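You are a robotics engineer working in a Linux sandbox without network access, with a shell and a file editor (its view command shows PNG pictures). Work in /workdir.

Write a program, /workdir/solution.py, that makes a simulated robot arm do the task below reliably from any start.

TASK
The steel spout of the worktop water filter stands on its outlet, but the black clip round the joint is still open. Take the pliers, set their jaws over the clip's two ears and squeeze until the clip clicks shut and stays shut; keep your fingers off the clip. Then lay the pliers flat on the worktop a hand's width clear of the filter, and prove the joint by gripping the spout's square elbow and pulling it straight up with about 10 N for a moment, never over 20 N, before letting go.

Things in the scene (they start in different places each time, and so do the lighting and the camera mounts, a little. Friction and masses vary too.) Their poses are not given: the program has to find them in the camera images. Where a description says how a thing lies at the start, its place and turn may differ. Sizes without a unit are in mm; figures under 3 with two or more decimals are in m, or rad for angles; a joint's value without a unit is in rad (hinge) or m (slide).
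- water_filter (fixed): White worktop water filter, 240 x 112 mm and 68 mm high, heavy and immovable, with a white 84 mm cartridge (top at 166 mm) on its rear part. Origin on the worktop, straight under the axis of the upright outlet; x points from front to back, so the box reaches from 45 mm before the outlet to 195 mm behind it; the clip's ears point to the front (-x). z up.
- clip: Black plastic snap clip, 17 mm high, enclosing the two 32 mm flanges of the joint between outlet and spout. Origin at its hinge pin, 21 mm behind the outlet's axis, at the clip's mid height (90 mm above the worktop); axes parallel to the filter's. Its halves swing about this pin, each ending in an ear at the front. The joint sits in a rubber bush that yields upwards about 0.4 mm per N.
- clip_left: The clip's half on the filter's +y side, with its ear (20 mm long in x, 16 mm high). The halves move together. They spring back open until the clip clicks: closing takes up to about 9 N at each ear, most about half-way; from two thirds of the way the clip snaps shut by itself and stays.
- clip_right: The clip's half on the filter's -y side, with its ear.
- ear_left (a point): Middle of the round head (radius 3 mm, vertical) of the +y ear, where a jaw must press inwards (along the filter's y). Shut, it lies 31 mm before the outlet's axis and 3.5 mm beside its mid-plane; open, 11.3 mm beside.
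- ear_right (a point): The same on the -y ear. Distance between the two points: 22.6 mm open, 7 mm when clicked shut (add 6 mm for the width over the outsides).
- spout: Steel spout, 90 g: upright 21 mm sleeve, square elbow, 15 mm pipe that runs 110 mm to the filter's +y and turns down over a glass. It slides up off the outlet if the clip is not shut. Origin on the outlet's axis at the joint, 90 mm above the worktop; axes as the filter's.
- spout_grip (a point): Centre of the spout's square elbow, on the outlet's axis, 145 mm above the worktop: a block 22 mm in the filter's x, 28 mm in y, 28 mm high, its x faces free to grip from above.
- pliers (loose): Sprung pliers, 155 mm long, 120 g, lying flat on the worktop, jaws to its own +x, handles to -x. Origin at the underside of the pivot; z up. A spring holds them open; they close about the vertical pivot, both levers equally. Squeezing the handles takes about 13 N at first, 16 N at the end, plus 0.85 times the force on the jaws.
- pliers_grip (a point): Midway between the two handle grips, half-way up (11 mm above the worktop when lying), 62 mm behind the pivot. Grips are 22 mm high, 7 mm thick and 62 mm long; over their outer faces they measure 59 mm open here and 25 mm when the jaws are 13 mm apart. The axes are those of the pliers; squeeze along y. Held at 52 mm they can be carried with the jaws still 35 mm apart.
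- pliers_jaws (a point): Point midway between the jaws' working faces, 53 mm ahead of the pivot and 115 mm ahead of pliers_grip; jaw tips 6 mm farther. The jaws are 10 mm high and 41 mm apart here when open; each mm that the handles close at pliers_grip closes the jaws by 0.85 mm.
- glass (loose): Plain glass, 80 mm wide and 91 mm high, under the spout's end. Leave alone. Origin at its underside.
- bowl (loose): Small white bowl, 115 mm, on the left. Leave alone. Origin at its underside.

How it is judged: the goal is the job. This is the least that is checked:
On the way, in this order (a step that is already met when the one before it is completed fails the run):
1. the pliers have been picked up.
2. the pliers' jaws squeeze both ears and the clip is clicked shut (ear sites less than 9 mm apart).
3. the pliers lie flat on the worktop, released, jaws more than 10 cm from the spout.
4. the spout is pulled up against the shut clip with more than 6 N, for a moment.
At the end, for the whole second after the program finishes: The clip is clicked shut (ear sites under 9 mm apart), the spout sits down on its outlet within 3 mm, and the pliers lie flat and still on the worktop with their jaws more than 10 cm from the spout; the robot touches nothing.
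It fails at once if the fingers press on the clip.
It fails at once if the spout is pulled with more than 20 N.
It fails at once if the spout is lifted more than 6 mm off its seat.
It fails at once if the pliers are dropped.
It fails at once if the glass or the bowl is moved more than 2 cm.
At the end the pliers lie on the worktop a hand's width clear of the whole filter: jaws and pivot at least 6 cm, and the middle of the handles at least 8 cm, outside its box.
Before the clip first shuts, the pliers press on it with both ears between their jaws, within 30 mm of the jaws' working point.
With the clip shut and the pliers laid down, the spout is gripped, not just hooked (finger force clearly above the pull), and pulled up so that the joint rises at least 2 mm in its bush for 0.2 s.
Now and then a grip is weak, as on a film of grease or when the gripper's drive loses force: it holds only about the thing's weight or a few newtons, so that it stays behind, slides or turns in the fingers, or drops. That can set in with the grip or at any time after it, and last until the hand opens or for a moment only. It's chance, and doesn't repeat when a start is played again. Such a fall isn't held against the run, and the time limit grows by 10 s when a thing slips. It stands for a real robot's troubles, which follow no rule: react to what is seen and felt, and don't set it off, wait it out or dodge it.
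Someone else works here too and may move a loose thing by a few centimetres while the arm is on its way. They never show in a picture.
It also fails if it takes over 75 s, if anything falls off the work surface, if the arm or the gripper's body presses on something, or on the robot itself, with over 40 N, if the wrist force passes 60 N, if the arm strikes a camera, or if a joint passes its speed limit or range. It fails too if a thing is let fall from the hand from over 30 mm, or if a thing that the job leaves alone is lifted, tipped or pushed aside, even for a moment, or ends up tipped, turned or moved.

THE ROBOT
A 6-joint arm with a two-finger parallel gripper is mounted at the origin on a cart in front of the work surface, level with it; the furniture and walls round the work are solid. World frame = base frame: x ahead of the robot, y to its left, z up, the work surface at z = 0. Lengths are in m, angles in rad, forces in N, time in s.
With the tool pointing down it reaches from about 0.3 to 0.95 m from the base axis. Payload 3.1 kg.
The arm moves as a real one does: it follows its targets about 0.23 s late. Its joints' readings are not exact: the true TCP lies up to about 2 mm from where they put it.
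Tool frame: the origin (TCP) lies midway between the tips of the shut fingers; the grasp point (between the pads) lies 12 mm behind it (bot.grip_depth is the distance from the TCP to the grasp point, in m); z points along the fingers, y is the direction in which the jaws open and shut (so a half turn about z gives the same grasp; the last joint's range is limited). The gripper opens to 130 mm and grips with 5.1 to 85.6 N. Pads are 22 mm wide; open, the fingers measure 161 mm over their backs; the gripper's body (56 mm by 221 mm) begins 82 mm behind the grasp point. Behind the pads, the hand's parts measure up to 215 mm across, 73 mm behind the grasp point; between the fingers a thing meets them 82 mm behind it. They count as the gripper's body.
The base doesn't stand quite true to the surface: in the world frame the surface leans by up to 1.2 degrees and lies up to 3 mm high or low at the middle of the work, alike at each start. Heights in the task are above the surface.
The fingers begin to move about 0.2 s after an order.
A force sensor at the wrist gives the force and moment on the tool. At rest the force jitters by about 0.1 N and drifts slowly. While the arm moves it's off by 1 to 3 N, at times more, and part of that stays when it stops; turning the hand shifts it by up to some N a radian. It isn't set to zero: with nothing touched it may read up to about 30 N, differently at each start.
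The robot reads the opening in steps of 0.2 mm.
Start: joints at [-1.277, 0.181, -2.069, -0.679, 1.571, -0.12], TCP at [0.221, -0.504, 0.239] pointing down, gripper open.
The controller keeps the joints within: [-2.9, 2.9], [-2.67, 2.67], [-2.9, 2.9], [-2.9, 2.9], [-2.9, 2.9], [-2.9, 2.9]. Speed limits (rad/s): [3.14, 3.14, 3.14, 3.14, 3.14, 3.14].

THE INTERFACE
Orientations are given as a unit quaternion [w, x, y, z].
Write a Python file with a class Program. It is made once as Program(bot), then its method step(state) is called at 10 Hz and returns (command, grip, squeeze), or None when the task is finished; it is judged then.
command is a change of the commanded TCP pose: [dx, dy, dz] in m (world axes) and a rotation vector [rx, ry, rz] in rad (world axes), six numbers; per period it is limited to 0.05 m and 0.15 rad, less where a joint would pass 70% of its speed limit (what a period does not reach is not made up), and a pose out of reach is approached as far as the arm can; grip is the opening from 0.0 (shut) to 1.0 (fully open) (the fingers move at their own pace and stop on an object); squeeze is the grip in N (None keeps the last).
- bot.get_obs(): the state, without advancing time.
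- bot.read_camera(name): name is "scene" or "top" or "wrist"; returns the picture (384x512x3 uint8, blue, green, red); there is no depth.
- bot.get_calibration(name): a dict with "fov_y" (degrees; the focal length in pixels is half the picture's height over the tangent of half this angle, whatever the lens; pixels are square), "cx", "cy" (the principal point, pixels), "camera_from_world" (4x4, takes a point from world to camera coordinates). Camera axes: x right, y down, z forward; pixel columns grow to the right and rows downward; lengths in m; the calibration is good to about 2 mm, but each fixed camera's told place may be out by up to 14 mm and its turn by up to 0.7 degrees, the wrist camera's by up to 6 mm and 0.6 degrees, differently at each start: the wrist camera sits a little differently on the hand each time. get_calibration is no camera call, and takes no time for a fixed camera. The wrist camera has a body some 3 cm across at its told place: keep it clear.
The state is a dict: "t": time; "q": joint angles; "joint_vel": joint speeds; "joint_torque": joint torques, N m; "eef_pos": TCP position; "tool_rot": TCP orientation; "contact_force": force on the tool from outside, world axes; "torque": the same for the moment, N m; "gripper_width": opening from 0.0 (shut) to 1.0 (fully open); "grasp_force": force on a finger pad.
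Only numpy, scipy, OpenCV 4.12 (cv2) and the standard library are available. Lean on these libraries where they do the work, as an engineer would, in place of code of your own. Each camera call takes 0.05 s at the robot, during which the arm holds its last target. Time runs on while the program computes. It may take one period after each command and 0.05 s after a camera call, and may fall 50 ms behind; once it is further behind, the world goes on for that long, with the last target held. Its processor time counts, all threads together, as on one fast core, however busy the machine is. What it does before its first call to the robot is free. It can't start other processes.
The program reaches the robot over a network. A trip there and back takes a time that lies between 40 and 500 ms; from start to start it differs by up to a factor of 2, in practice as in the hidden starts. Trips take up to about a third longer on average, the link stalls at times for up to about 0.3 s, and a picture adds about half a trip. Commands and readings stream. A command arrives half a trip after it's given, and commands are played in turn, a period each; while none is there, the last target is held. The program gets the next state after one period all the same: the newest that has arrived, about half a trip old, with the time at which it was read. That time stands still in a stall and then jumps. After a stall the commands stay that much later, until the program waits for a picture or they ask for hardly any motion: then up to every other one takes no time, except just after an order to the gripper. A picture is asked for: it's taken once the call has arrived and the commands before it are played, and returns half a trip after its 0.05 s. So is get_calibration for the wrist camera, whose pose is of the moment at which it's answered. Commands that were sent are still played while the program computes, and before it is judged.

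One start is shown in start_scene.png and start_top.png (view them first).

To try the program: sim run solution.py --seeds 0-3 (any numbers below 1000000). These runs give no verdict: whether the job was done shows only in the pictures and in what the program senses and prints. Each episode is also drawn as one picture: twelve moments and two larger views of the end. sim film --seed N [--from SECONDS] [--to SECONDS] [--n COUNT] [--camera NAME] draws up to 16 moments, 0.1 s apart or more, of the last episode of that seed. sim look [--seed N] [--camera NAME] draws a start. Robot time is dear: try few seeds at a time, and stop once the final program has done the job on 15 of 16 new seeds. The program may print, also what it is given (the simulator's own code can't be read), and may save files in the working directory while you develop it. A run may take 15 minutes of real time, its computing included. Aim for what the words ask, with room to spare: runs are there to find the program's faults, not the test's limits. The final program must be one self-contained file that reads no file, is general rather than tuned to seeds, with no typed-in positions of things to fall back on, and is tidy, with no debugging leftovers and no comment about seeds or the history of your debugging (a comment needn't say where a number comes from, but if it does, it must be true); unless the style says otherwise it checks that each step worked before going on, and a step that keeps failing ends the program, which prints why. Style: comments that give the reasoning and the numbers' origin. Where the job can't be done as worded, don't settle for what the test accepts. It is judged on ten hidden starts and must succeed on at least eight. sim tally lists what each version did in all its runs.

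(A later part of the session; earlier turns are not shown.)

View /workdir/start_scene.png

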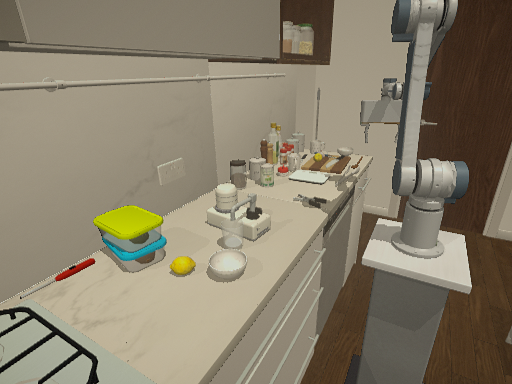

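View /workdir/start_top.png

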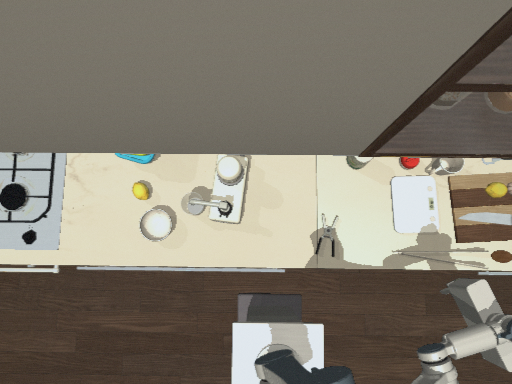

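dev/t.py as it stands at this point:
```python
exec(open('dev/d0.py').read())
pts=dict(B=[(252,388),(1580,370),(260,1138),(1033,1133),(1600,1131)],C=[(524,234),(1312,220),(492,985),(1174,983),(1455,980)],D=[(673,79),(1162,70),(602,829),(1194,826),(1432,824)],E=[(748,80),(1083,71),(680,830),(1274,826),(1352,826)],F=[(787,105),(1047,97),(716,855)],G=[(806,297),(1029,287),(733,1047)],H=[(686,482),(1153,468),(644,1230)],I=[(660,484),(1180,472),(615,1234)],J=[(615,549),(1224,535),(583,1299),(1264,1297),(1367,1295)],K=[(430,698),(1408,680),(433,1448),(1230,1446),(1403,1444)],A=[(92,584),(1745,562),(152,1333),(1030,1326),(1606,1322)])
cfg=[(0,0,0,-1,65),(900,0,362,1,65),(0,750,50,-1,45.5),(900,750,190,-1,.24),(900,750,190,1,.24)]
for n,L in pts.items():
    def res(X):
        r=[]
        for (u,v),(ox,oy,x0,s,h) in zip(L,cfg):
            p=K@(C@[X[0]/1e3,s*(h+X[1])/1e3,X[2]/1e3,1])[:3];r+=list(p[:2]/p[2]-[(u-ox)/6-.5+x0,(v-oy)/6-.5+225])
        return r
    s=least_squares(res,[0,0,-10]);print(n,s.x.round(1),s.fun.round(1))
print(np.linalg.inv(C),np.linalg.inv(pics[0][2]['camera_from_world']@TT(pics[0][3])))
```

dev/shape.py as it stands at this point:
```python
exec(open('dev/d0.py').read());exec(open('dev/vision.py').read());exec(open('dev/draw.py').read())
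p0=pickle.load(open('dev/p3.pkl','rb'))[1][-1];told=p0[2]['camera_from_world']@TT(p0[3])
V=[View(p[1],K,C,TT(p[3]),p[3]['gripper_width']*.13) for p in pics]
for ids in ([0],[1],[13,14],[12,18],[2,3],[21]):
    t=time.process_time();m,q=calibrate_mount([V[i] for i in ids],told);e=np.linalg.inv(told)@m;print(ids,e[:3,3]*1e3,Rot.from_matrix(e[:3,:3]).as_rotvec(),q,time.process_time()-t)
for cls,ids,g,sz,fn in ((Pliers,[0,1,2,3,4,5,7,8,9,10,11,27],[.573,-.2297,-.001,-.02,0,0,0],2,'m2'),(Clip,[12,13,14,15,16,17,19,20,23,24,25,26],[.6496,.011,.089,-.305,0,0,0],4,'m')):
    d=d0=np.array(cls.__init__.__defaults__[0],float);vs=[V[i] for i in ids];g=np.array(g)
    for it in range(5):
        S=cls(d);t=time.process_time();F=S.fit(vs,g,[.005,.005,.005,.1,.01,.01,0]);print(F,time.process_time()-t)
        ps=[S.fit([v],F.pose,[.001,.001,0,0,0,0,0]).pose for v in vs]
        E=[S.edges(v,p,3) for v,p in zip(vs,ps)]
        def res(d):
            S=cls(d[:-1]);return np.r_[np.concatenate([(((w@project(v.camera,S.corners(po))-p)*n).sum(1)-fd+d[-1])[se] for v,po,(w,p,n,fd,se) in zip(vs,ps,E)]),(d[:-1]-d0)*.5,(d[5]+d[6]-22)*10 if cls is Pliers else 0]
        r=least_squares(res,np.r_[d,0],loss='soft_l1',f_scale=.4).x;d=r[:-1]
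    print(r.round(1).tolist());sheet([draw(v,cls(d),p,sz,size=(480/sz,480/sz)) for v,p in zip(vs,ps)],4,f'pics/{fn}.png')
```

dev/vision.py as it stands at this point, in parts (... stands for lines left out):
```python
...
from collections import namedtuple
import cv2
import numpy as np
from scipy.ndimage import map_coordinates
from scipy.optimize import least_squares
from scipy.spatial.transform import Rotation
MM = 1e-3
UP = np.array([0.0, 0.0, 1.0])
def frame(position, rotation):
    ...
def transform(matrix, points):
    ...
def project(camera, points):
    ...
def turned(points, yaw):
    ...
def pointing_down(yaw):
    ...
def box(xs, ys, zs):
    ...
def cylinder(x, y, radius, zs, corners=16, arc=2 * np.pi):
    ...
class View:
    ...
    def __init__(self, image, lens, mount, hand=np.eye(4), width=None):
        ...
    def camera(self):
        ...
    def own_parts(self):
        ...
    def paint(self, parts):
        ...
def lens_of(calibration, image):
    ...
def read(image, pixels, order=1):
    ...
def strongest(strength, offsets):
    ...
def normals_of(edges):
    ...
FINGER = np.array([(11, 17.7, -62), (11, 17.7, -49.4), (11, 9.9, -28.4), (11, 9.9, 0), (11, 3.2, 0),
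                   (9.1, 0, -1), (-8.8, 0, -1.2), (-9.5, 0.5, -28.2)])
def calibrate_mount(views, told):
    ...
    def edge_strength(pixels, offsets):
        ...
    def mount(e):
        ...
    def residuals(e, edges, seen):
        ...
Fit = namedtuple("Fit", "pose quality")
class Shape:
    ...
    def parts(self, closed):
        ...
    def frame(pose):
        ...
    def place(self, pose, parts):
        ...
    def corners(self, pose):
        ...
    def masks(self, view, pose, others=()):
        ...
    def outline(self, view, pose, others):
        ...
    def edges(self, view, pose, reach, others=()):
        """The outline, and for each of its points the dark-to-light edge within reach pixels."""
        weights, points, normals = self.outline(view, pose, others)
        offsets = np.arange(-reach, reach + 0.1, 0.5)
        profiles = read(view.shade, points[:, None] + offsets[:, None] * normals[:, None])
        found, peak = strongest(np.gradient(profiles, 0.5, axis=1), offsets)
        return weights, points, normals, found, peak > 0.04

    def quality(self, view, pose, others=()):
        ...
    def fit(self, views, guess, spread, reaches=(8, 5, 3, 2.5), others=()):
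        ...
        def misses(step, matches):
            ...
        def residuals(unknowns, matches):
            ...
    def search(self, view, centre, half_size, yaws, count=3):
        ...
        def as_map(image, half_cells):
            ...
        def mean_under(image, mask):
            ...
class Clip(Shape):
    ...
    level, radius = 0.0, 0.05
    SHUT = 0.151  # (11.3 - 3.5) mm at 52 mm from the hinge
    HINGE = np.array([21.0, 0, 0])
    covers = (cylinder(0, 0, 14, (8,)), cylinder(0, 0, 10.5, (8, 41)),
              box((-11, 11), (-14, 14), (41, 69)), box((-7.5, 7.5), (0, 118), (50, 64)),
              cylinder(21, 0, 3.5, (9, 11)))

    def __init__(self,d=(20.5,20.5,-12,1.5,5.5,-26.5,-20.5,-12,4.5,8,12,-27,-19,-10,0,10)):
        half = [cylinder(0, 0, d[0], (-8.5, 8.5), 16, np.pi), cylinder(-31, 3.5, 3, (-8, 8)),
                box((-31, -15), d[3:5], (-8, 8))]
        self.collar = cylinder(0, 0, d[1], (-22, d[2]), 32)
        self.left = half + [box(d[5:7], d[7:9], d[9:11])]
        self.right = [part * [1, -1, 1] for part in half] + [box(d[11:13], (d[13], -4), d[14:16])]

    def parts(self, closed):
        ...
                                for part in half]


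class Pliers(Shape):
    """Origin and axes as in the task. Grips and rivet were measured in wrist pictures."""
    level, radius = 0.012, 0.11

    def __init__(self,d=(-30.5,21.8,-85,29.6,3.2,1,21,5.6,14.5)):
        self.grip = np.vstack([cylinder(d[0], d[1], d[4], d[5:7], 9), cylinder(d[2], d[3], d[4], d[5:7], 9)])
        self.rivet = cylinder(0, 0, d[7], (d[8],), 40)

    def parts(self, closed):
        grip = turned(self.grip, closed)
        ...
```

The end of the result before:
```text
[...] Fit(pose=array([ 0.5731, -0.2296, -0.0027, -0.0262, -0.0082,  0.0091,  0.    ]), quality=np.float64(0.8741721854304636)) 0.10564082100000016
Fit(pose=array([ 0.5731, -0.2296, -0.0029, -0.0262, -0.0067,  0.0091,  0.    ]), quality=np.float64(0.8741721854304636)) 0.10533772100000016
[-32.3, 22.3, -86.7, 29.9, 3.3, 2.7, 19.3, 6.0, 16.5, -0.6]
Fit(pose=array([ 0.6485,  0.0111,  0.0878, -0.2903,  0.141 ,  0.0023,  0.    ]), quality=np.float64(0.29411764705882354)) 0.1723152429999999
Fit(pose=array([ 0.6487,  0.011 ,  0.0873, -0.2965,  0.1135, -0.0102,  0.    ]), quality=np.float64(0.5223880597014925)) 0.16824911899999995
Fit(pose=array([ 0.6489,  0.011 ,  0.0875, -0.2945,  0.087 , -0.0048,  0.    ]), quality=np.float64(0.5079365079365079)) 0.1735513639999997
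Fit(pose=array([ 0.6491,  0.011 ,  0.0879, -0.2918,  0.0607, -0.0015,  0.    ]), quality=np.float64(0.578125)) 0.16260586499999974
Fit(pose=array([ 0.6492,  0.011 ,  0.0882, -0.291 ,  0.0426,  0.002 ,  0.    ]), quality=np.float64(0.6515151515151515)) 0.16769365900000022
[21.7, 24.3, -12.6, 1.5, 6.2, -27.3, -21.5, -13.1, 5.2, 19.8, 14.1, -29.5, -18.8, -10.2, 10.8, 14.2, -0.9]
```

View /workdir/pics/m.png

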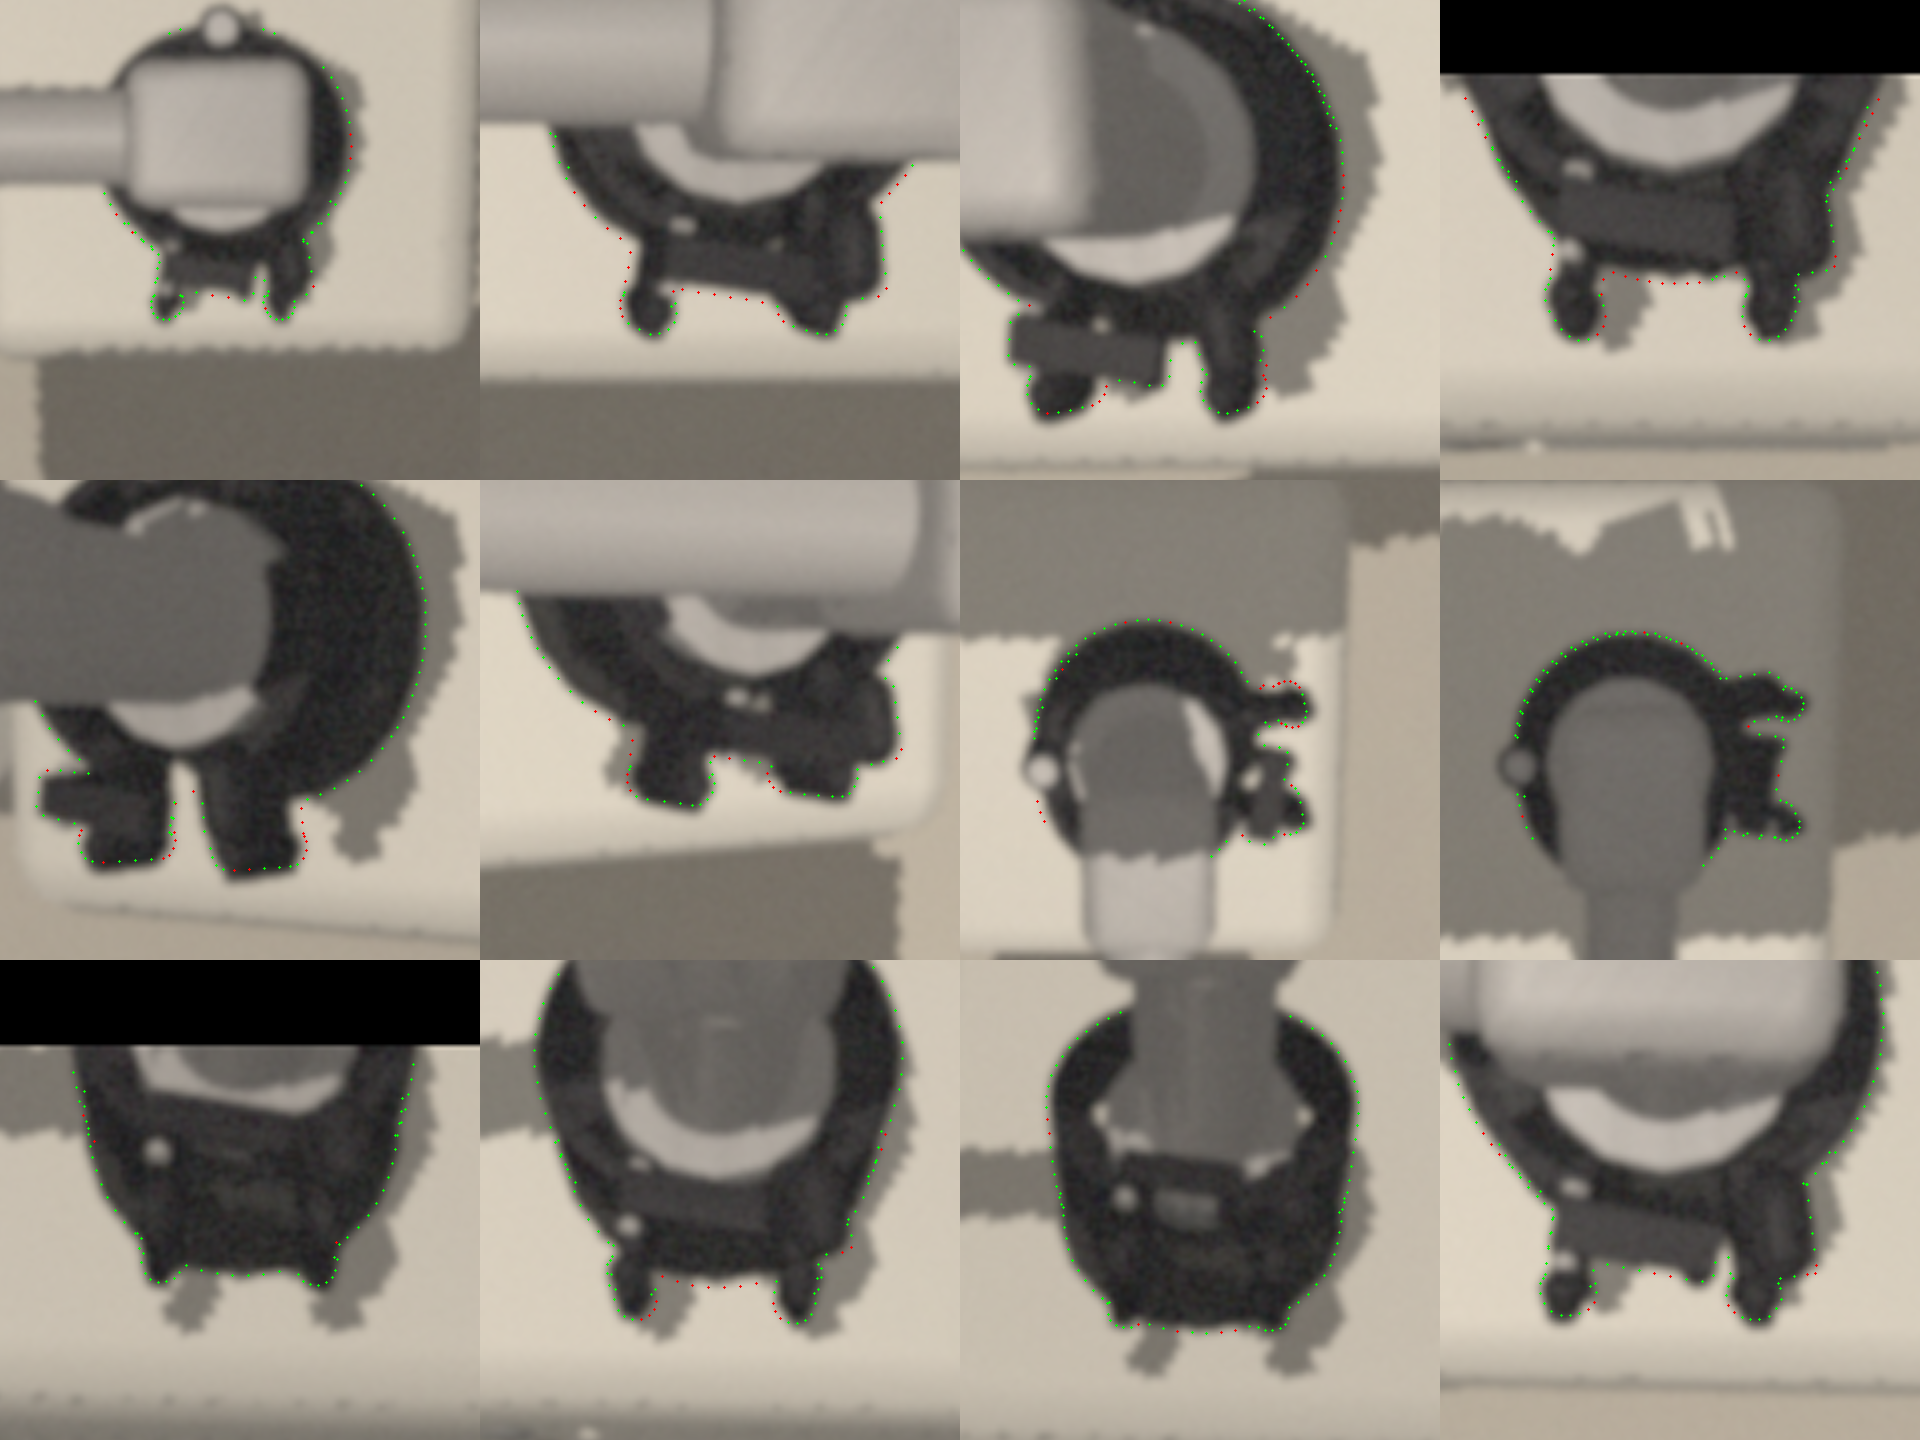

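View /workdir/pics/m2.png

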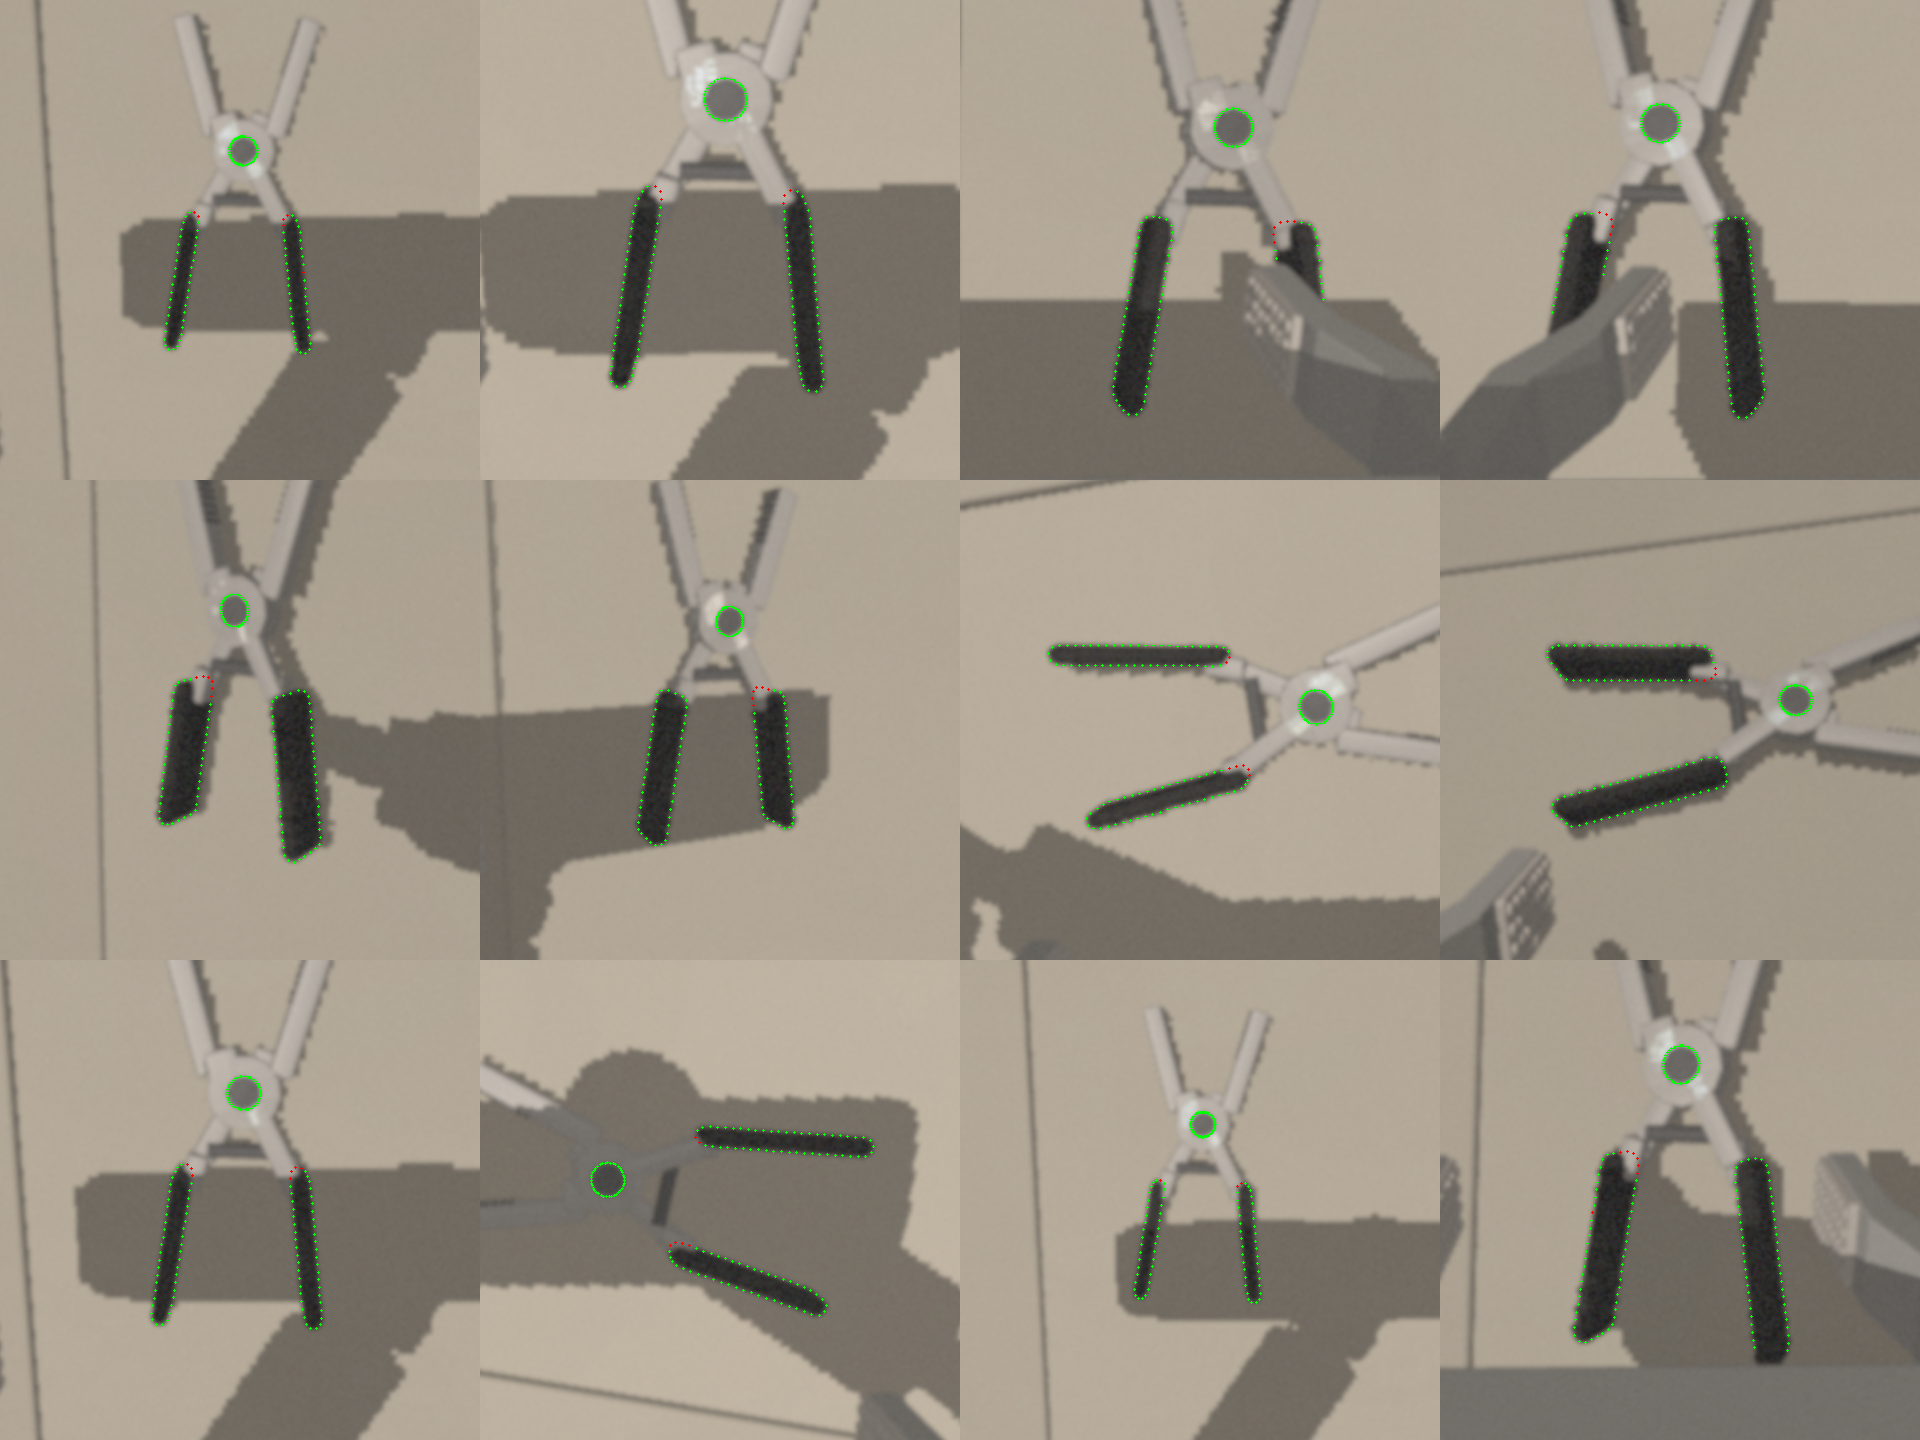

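```bash
cd /workdir; python3 - <<'E'
s=open('dev/vision.py').read()
s=s.replace("d=(20.5,20.5,-12,1.5,5.5,-26.5,-20.5,-12,4.5,8,12,-27,-19,-10,0,10)","d=(21.3,22,-12,1.5,5.5,-26.5,-20.5,-13,4.5,12,17,-28,-19,-10,2,10,2.8,8)")
s=s.replace("cylinder(-31, 3.5, 3, (-8, 8))","cylinder(-31, 3.5, d[16], (-d[17], d[17]))")
s=s.replace("[box(d[5:7], d[7:9], d[9:11])]","[np.vstack([box(d[5:7], d[7:8], (d[9]-2,d[9])),box(d[5:7], d[8:9], (8,d[10]))])]")
s=s.replace("d=(-30.5,21.8,-85,29.6,3.2,1,21,5.6,14.5)","d=(-32.3, 22.3, -86.7, 29.9, 3.3, 2.7, 19.3, 6.0, 16.5)")
s=s.replace("        return weights, points, normals, found, peak > 0.04","        # On the log scale a blurred edge lies about 0.7 pixels inside the dark part.\n        return weights, points, normals, found + 0.7, peak > 0.04")
open('dev/vision.py','w').write(s)
s=open('dev/shape.py').read()
s=s.replace(".1,.01,.01,0]",".1,0,0,0]").replace("-fd+d[-1])","-fd)").replace("range(5)","range(6)")
s=s.replace("for ids in ([0]","""Ct=C@frame(np.array([0.4058,0.6544,-1.8963])*MM,Rot.from_rotvec([.003,.0035,-.0149]));e=np.linalg.inv(told)@Ct;print('true',e[:3,3]*1e3,Rot.from_matrix(e[:3,:3]).as_rotvec())
md=View(np.median([pics[i][1] for i in range(22)],0),K,Ct);F0=FINGER.copy()
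def fp(F):
    c=(F*MM+[0,.065,0])*np.array([[[1,1,1]],[[1,-1,1]]]);a,b=[project(md.camera,x.reshape(-1,3)) for x in (c[:,:-1],c[:,1:])]
    return np.vstack([a+t*(b-a) for t in np.linspace(.2,.8,8)]),np.tile(normals_of(b-a),(8,1))
p,n=fp(F0);o=np.arange(-4,4.1,.5);fd,_=strongest(np.linalg.norm([np.gradient(read(md.colour[...,k],p[:,None]+o[:,None]*n[:,None]),axis=1) for k in range(3)],axis=0),o)
FINGER=least_squares(lambda F:np.r_[((fp(F.reshape(-1,3))[0]-p)*n).sum(1)-fd,F-F0.ravel()],F0.ravel()).x.reshape(-1,3).round(1);print(FINGER.tolist())
for ids in ([0]""")
open('dev/shape.py','w').write(s)
E
OMP_NUM_THREADS=1 python3 dev/shape.py
cat > dev/t.py <<'E'
exec(open('dev/d0.py').read());exec(open('dev/vision.py').read());exec(open('dev/draw.py').read())
c=p1[0][2];I=[]
for s in range(24):
    im=cv2.imread(f'dev/top/{s}.png');v=View(im,lens_of(c,im),c['camera_from_world']);t=time.process_time();SC.clear()
    a=Clip().search(v,np.array([.58,.05,.09]),(.17,.3),np.array([-.3,0,.3]));b=Pliers().search(v,np.array([.56,0,0]),(.17,.42),np.arange(-.9,.91,.15))
    print(s,np.round(SC,2),a[0][[0,1,3]],b[0][[0,1,3]],round(time.process_time()-t,2))
    im=cv2.resize(im,None,fx=2,fy=2)
    for S,p in ((Clip(),a[0]),(Pliers(),b[0])):
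        for q in project(v.camera,S.corners(p)): cv2.circle(im,tuple(int(x) for x in q*2+1),1,(0,0,255),-1)
    I.append(im[270:570,300:800])
sheet(I,4,'pics/m2.png')
E
OMP_NUM_THREADS=1 python3 dev/t.py
```

View /workdir/pics/m.png

View /workdir/pics/m2.png

```text
true [-1.586   3.0334 -3.5949] [ 0.007   0.0025 -0.0041]
[[10.2, 17.0, -62.0], [11.1, 17.6, -49.3], [11.1, 9.9, -28.4], [11.0, 9.8, 0.1], [11.0, 3.6, -0.2], [9.2, 0.2, -1.0], [-9.1, 0.1, -1.4], [-9.5, 0.5, -28.2]]
[0] [-1.6186  3.0465 -3.5455] [ 0.0095  0.0019 -0.0029] 0.9910714285714286 0.052378591000000085
[1] [-1.5563  2.9874 -3.5446] [ 0.006   0.0036 -0.0056] 0.9285714285714286 0.044542693999999994
[13, 14] [-1.6251  3.0101 -3.6242] [ 0.0081  0.0021 -0.0039] 1.0 0.04581555599999998
[12, 18] [-1.5591  3.0449 -3.6998] [ 0.0078  0.0024 -0.0045] 0.9464285714285714 0.04694490600000001
[2, 3] [-1.1435  3.3553 -4.2861] [ 0.0169  0.002  -0.0006] 0.7946428571428571 0.046104546000000135
[21] [-1.6893  2.9911 -3.4919] [ 0.0067  0.0001 -0.0044] 1.0 0.042966073000000105
Fit(pose=array([ 0.573 , -0.2297, -0.0032, -0.0261,  0.    ,  0.    ,  0.    ]), quality=np.float64(0.9389312977099237)) 0.08459226600000003
Fit(pose=array([ 0.573 , -0.2297, -0.0032, -0.0265,  0.    ,  0.    ,  0.    ]), quality=np.float64(0.9465648854961832)) 0.08299820399999991
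Fit(pose=array([ 0.573 , -0.2297, -0.0032, -0.0266,  0.    ,  0.    ,  0.    ]), quality=np.float64(0.9465648854961832)) 0.08879420799999993
Fit(pose=array([ 0.573 , -0.2297, -0.0033, -0.0267,  0.    ,  0.    ,  0.    ]), quality=np.float64(0.9465648854961832)) 0.08060538199999989
Fit(pose=array([ 0.573 , -0.2297, -0.0033, -0.0267,  0.    ,  0.    ,  0.    ]), quality=np.float64(0.9465648854961832)) 0.08016888200000016
Fit(pose=array([ 0.573 , -0.2297, -0.0033, -0.0267,  0.    ,  0.    ,  0.    ]), quality=np.float64(0.9465648854961832)) 0.08180145200000011
[-32.3, 22.3, -86.7, 29.9, 3.4, 2.7, 19.3, 6.1, 17.0, 0.0]
Fit(pose=array([ 0.649 ,  0.0107,  0.0884, -0.3022,  0.    ,  0.    ,  0.    ]), quality=np.float64(0.26851851851851855)) 0.1352682340000002
Fit(pose=array([ 0.6491,  0.0109,  0.0884, -0.2977,  0.    ,  0.    ,  0.    ]), quality=np.float64(0.52)) 0.14822759399999974
Fit(pose=array([ 0.6491,  0.0111,  0.0889, -0.2891,  0.    ,  0.    ,  0.    ]), quality=np.float64(0.693069306930693)) 0.14094106899999925
Fit(pose=array([ 0.6491,  0.0111,  0.0893, -0.2883,  0.    ,  0.    ,  0.    ]), quality=np.float64(0.7326732673267327)) 0.14358104999999988
Fit(pose=array([ 0.6491,  0.0111,  0.0894, -0.2885,  0.    ,  0.    ,  0.    ]), quality=np.float64(0.7425742574257426)) 0.1407506679999999
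Fit(pose=array([ 0.6491,  0.0111,  0.0895, -0.2887,  0.    ,  0.    ,  0.    ]), quality=np.float64(0.7475728155339806)) 0.1402428579999997
[21.3, 24.5, -7.2, 1.7, 6.2, -26.5, -20.5, -13.1, 5.4, 16.5, 19.0, -29.0, -18.5, -10.2, 9.4, 13.7, 3.1, 6.8, 0.0]
0 [0.55 0.25 0.25 0.5  0.31 0.26] [ 0.655   0.0125 -0.3   ] [ 0.575 -0.225  0.   ] 0.05
1 [0.52 0.37 0.29 0.56 0.31 0.28] [0.5175 0.175  0.3   ] [ 0.6475 -0.2475  0.45  ] 0.05
2 [0.45 0.38 0.31 0.49 0.29 0.27] [0.6    0.1075 0.3   ] [ 0.6225 -0.26    0.    ] 0.05
3 [0.45 0.34 0.24 0.52 0.27 0.27] [0.53  0.125 0.3  ] [ 0.535  -0.2225  0.3   ] 0.05
4 [0.51 0.33 0.28 0.5  0.28 0.26] [0.575 0.1   0.   ] [ 0.4675 -0.0975  0.6   ] 0.04
5 [0.48 0.31 0.25 0.51 0.27 0.27] [0.675  0.0225 0.    ] [ 0.56  -0.095 -0.3  ] 0.04
6 [0.43 0.27 0.22 0.46 0.23 0.2 ] [0.69  0.055 0.   ] [ 0.4675 -0.175   0.6   ] 0.04
7 [0.5  0.28 0.26 0.57 0.31 0.29] [ 0.62 -0.02  0.  ] [ 0.605 -0.205 -0.45 ] 0.05
8 [0.5  0.26 0.26 0.51 0.29 0.25] [0.62  0.105 0.3  ] [ 0.5    -0.2025 -0.15  ] 0.05
9 [0.54 0.25 0.23 0.48 0.29 0.27] [0.65  0.145 0.3  ] [ 0.61  -0.155  0.   ] 0.05
10 [0.47 0.28 0.24 0.46 0.24 0.23] [ 0.67  0.03 -0.3 ] [ 0.565  -0.2025 -0.3   ] 0.04
11 [0.53 0.23 0.22 0.51 0.28 0.26] [ 0.655  -0.0075 -0.3   ] [ 0.5825 -0.295   0.15  ] 0.05
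12 [0.51 0.33 0.25 0.54 0.28 0.28] [ 0.525   0.0775 -0.3   ] [ 0.6475 -0.145   0.3   ] 0.04
13 [0.45 0.23 0.21 0.41 0.24 0.22] [ 0.6725  0.2475 -0.3   ] [ 0.6675 -0.0775  0.15  ] 0.04
14 [0.52 0.24 0.23 0.53 0.29 0.27] [0.6775 0.175  0.3   ] [ 0.6475 -0.165   0.15  ] 0.04
15 [0.4  0.23 0.2  0.46 0.23 0.21] [ 0.645  0.07  -0.3  ] [ 0.6175 -0.1275  0.3   ] 0.04
16 [0.51 0.36 0.28 0.53 0.28 0.27] [0.525  0.1275 0.    ] [ 0.505  -0.1625  0.3   ] 0.05
17 [0.45 0.35 0.3  0.49 0.24 0.23] [0.585 0.075 0.   ] [ 0.555  -0.1775  0.3   ] 0.04
18 [0.47 0.33 0.29 0.55 0.28 0.28] [ 0.5775  0.2    -0.3   ] [ 0.5675 -0.2575  0.3   ] 0.04
19 [0.46 0.24 0.24 0.49 0.3  0.26] [ 0.615   0.0675 -0.3   ] [ 0.61   -0.1725  0.    ] 0.05
20 [0.47 0.28 0.27 0.32 0.21 0.19] [0.5525 0.1975 0.    ] [ 0.6275 -0.1975 -0.15  ] 0.05
21 [0.41 0.23 0.22 0.5  0.26 0.25] [ 0.635  0.1   -0.3  ] [ 0.5075 -0.2     0.3   ] 0.05
22 [0.5  0.24 0.23 0.5  0.26 0.24] [0.655  0.0575 0.3   ] [ 0.4775 -0.15   -0.3   ] 0.04
23 [0.48 0.28 0.25 0.41 0.26 0.24] [ 0.715   0.1225 -0.3   ] [ 0.515  -0.1875  0.    ] 0.04
```

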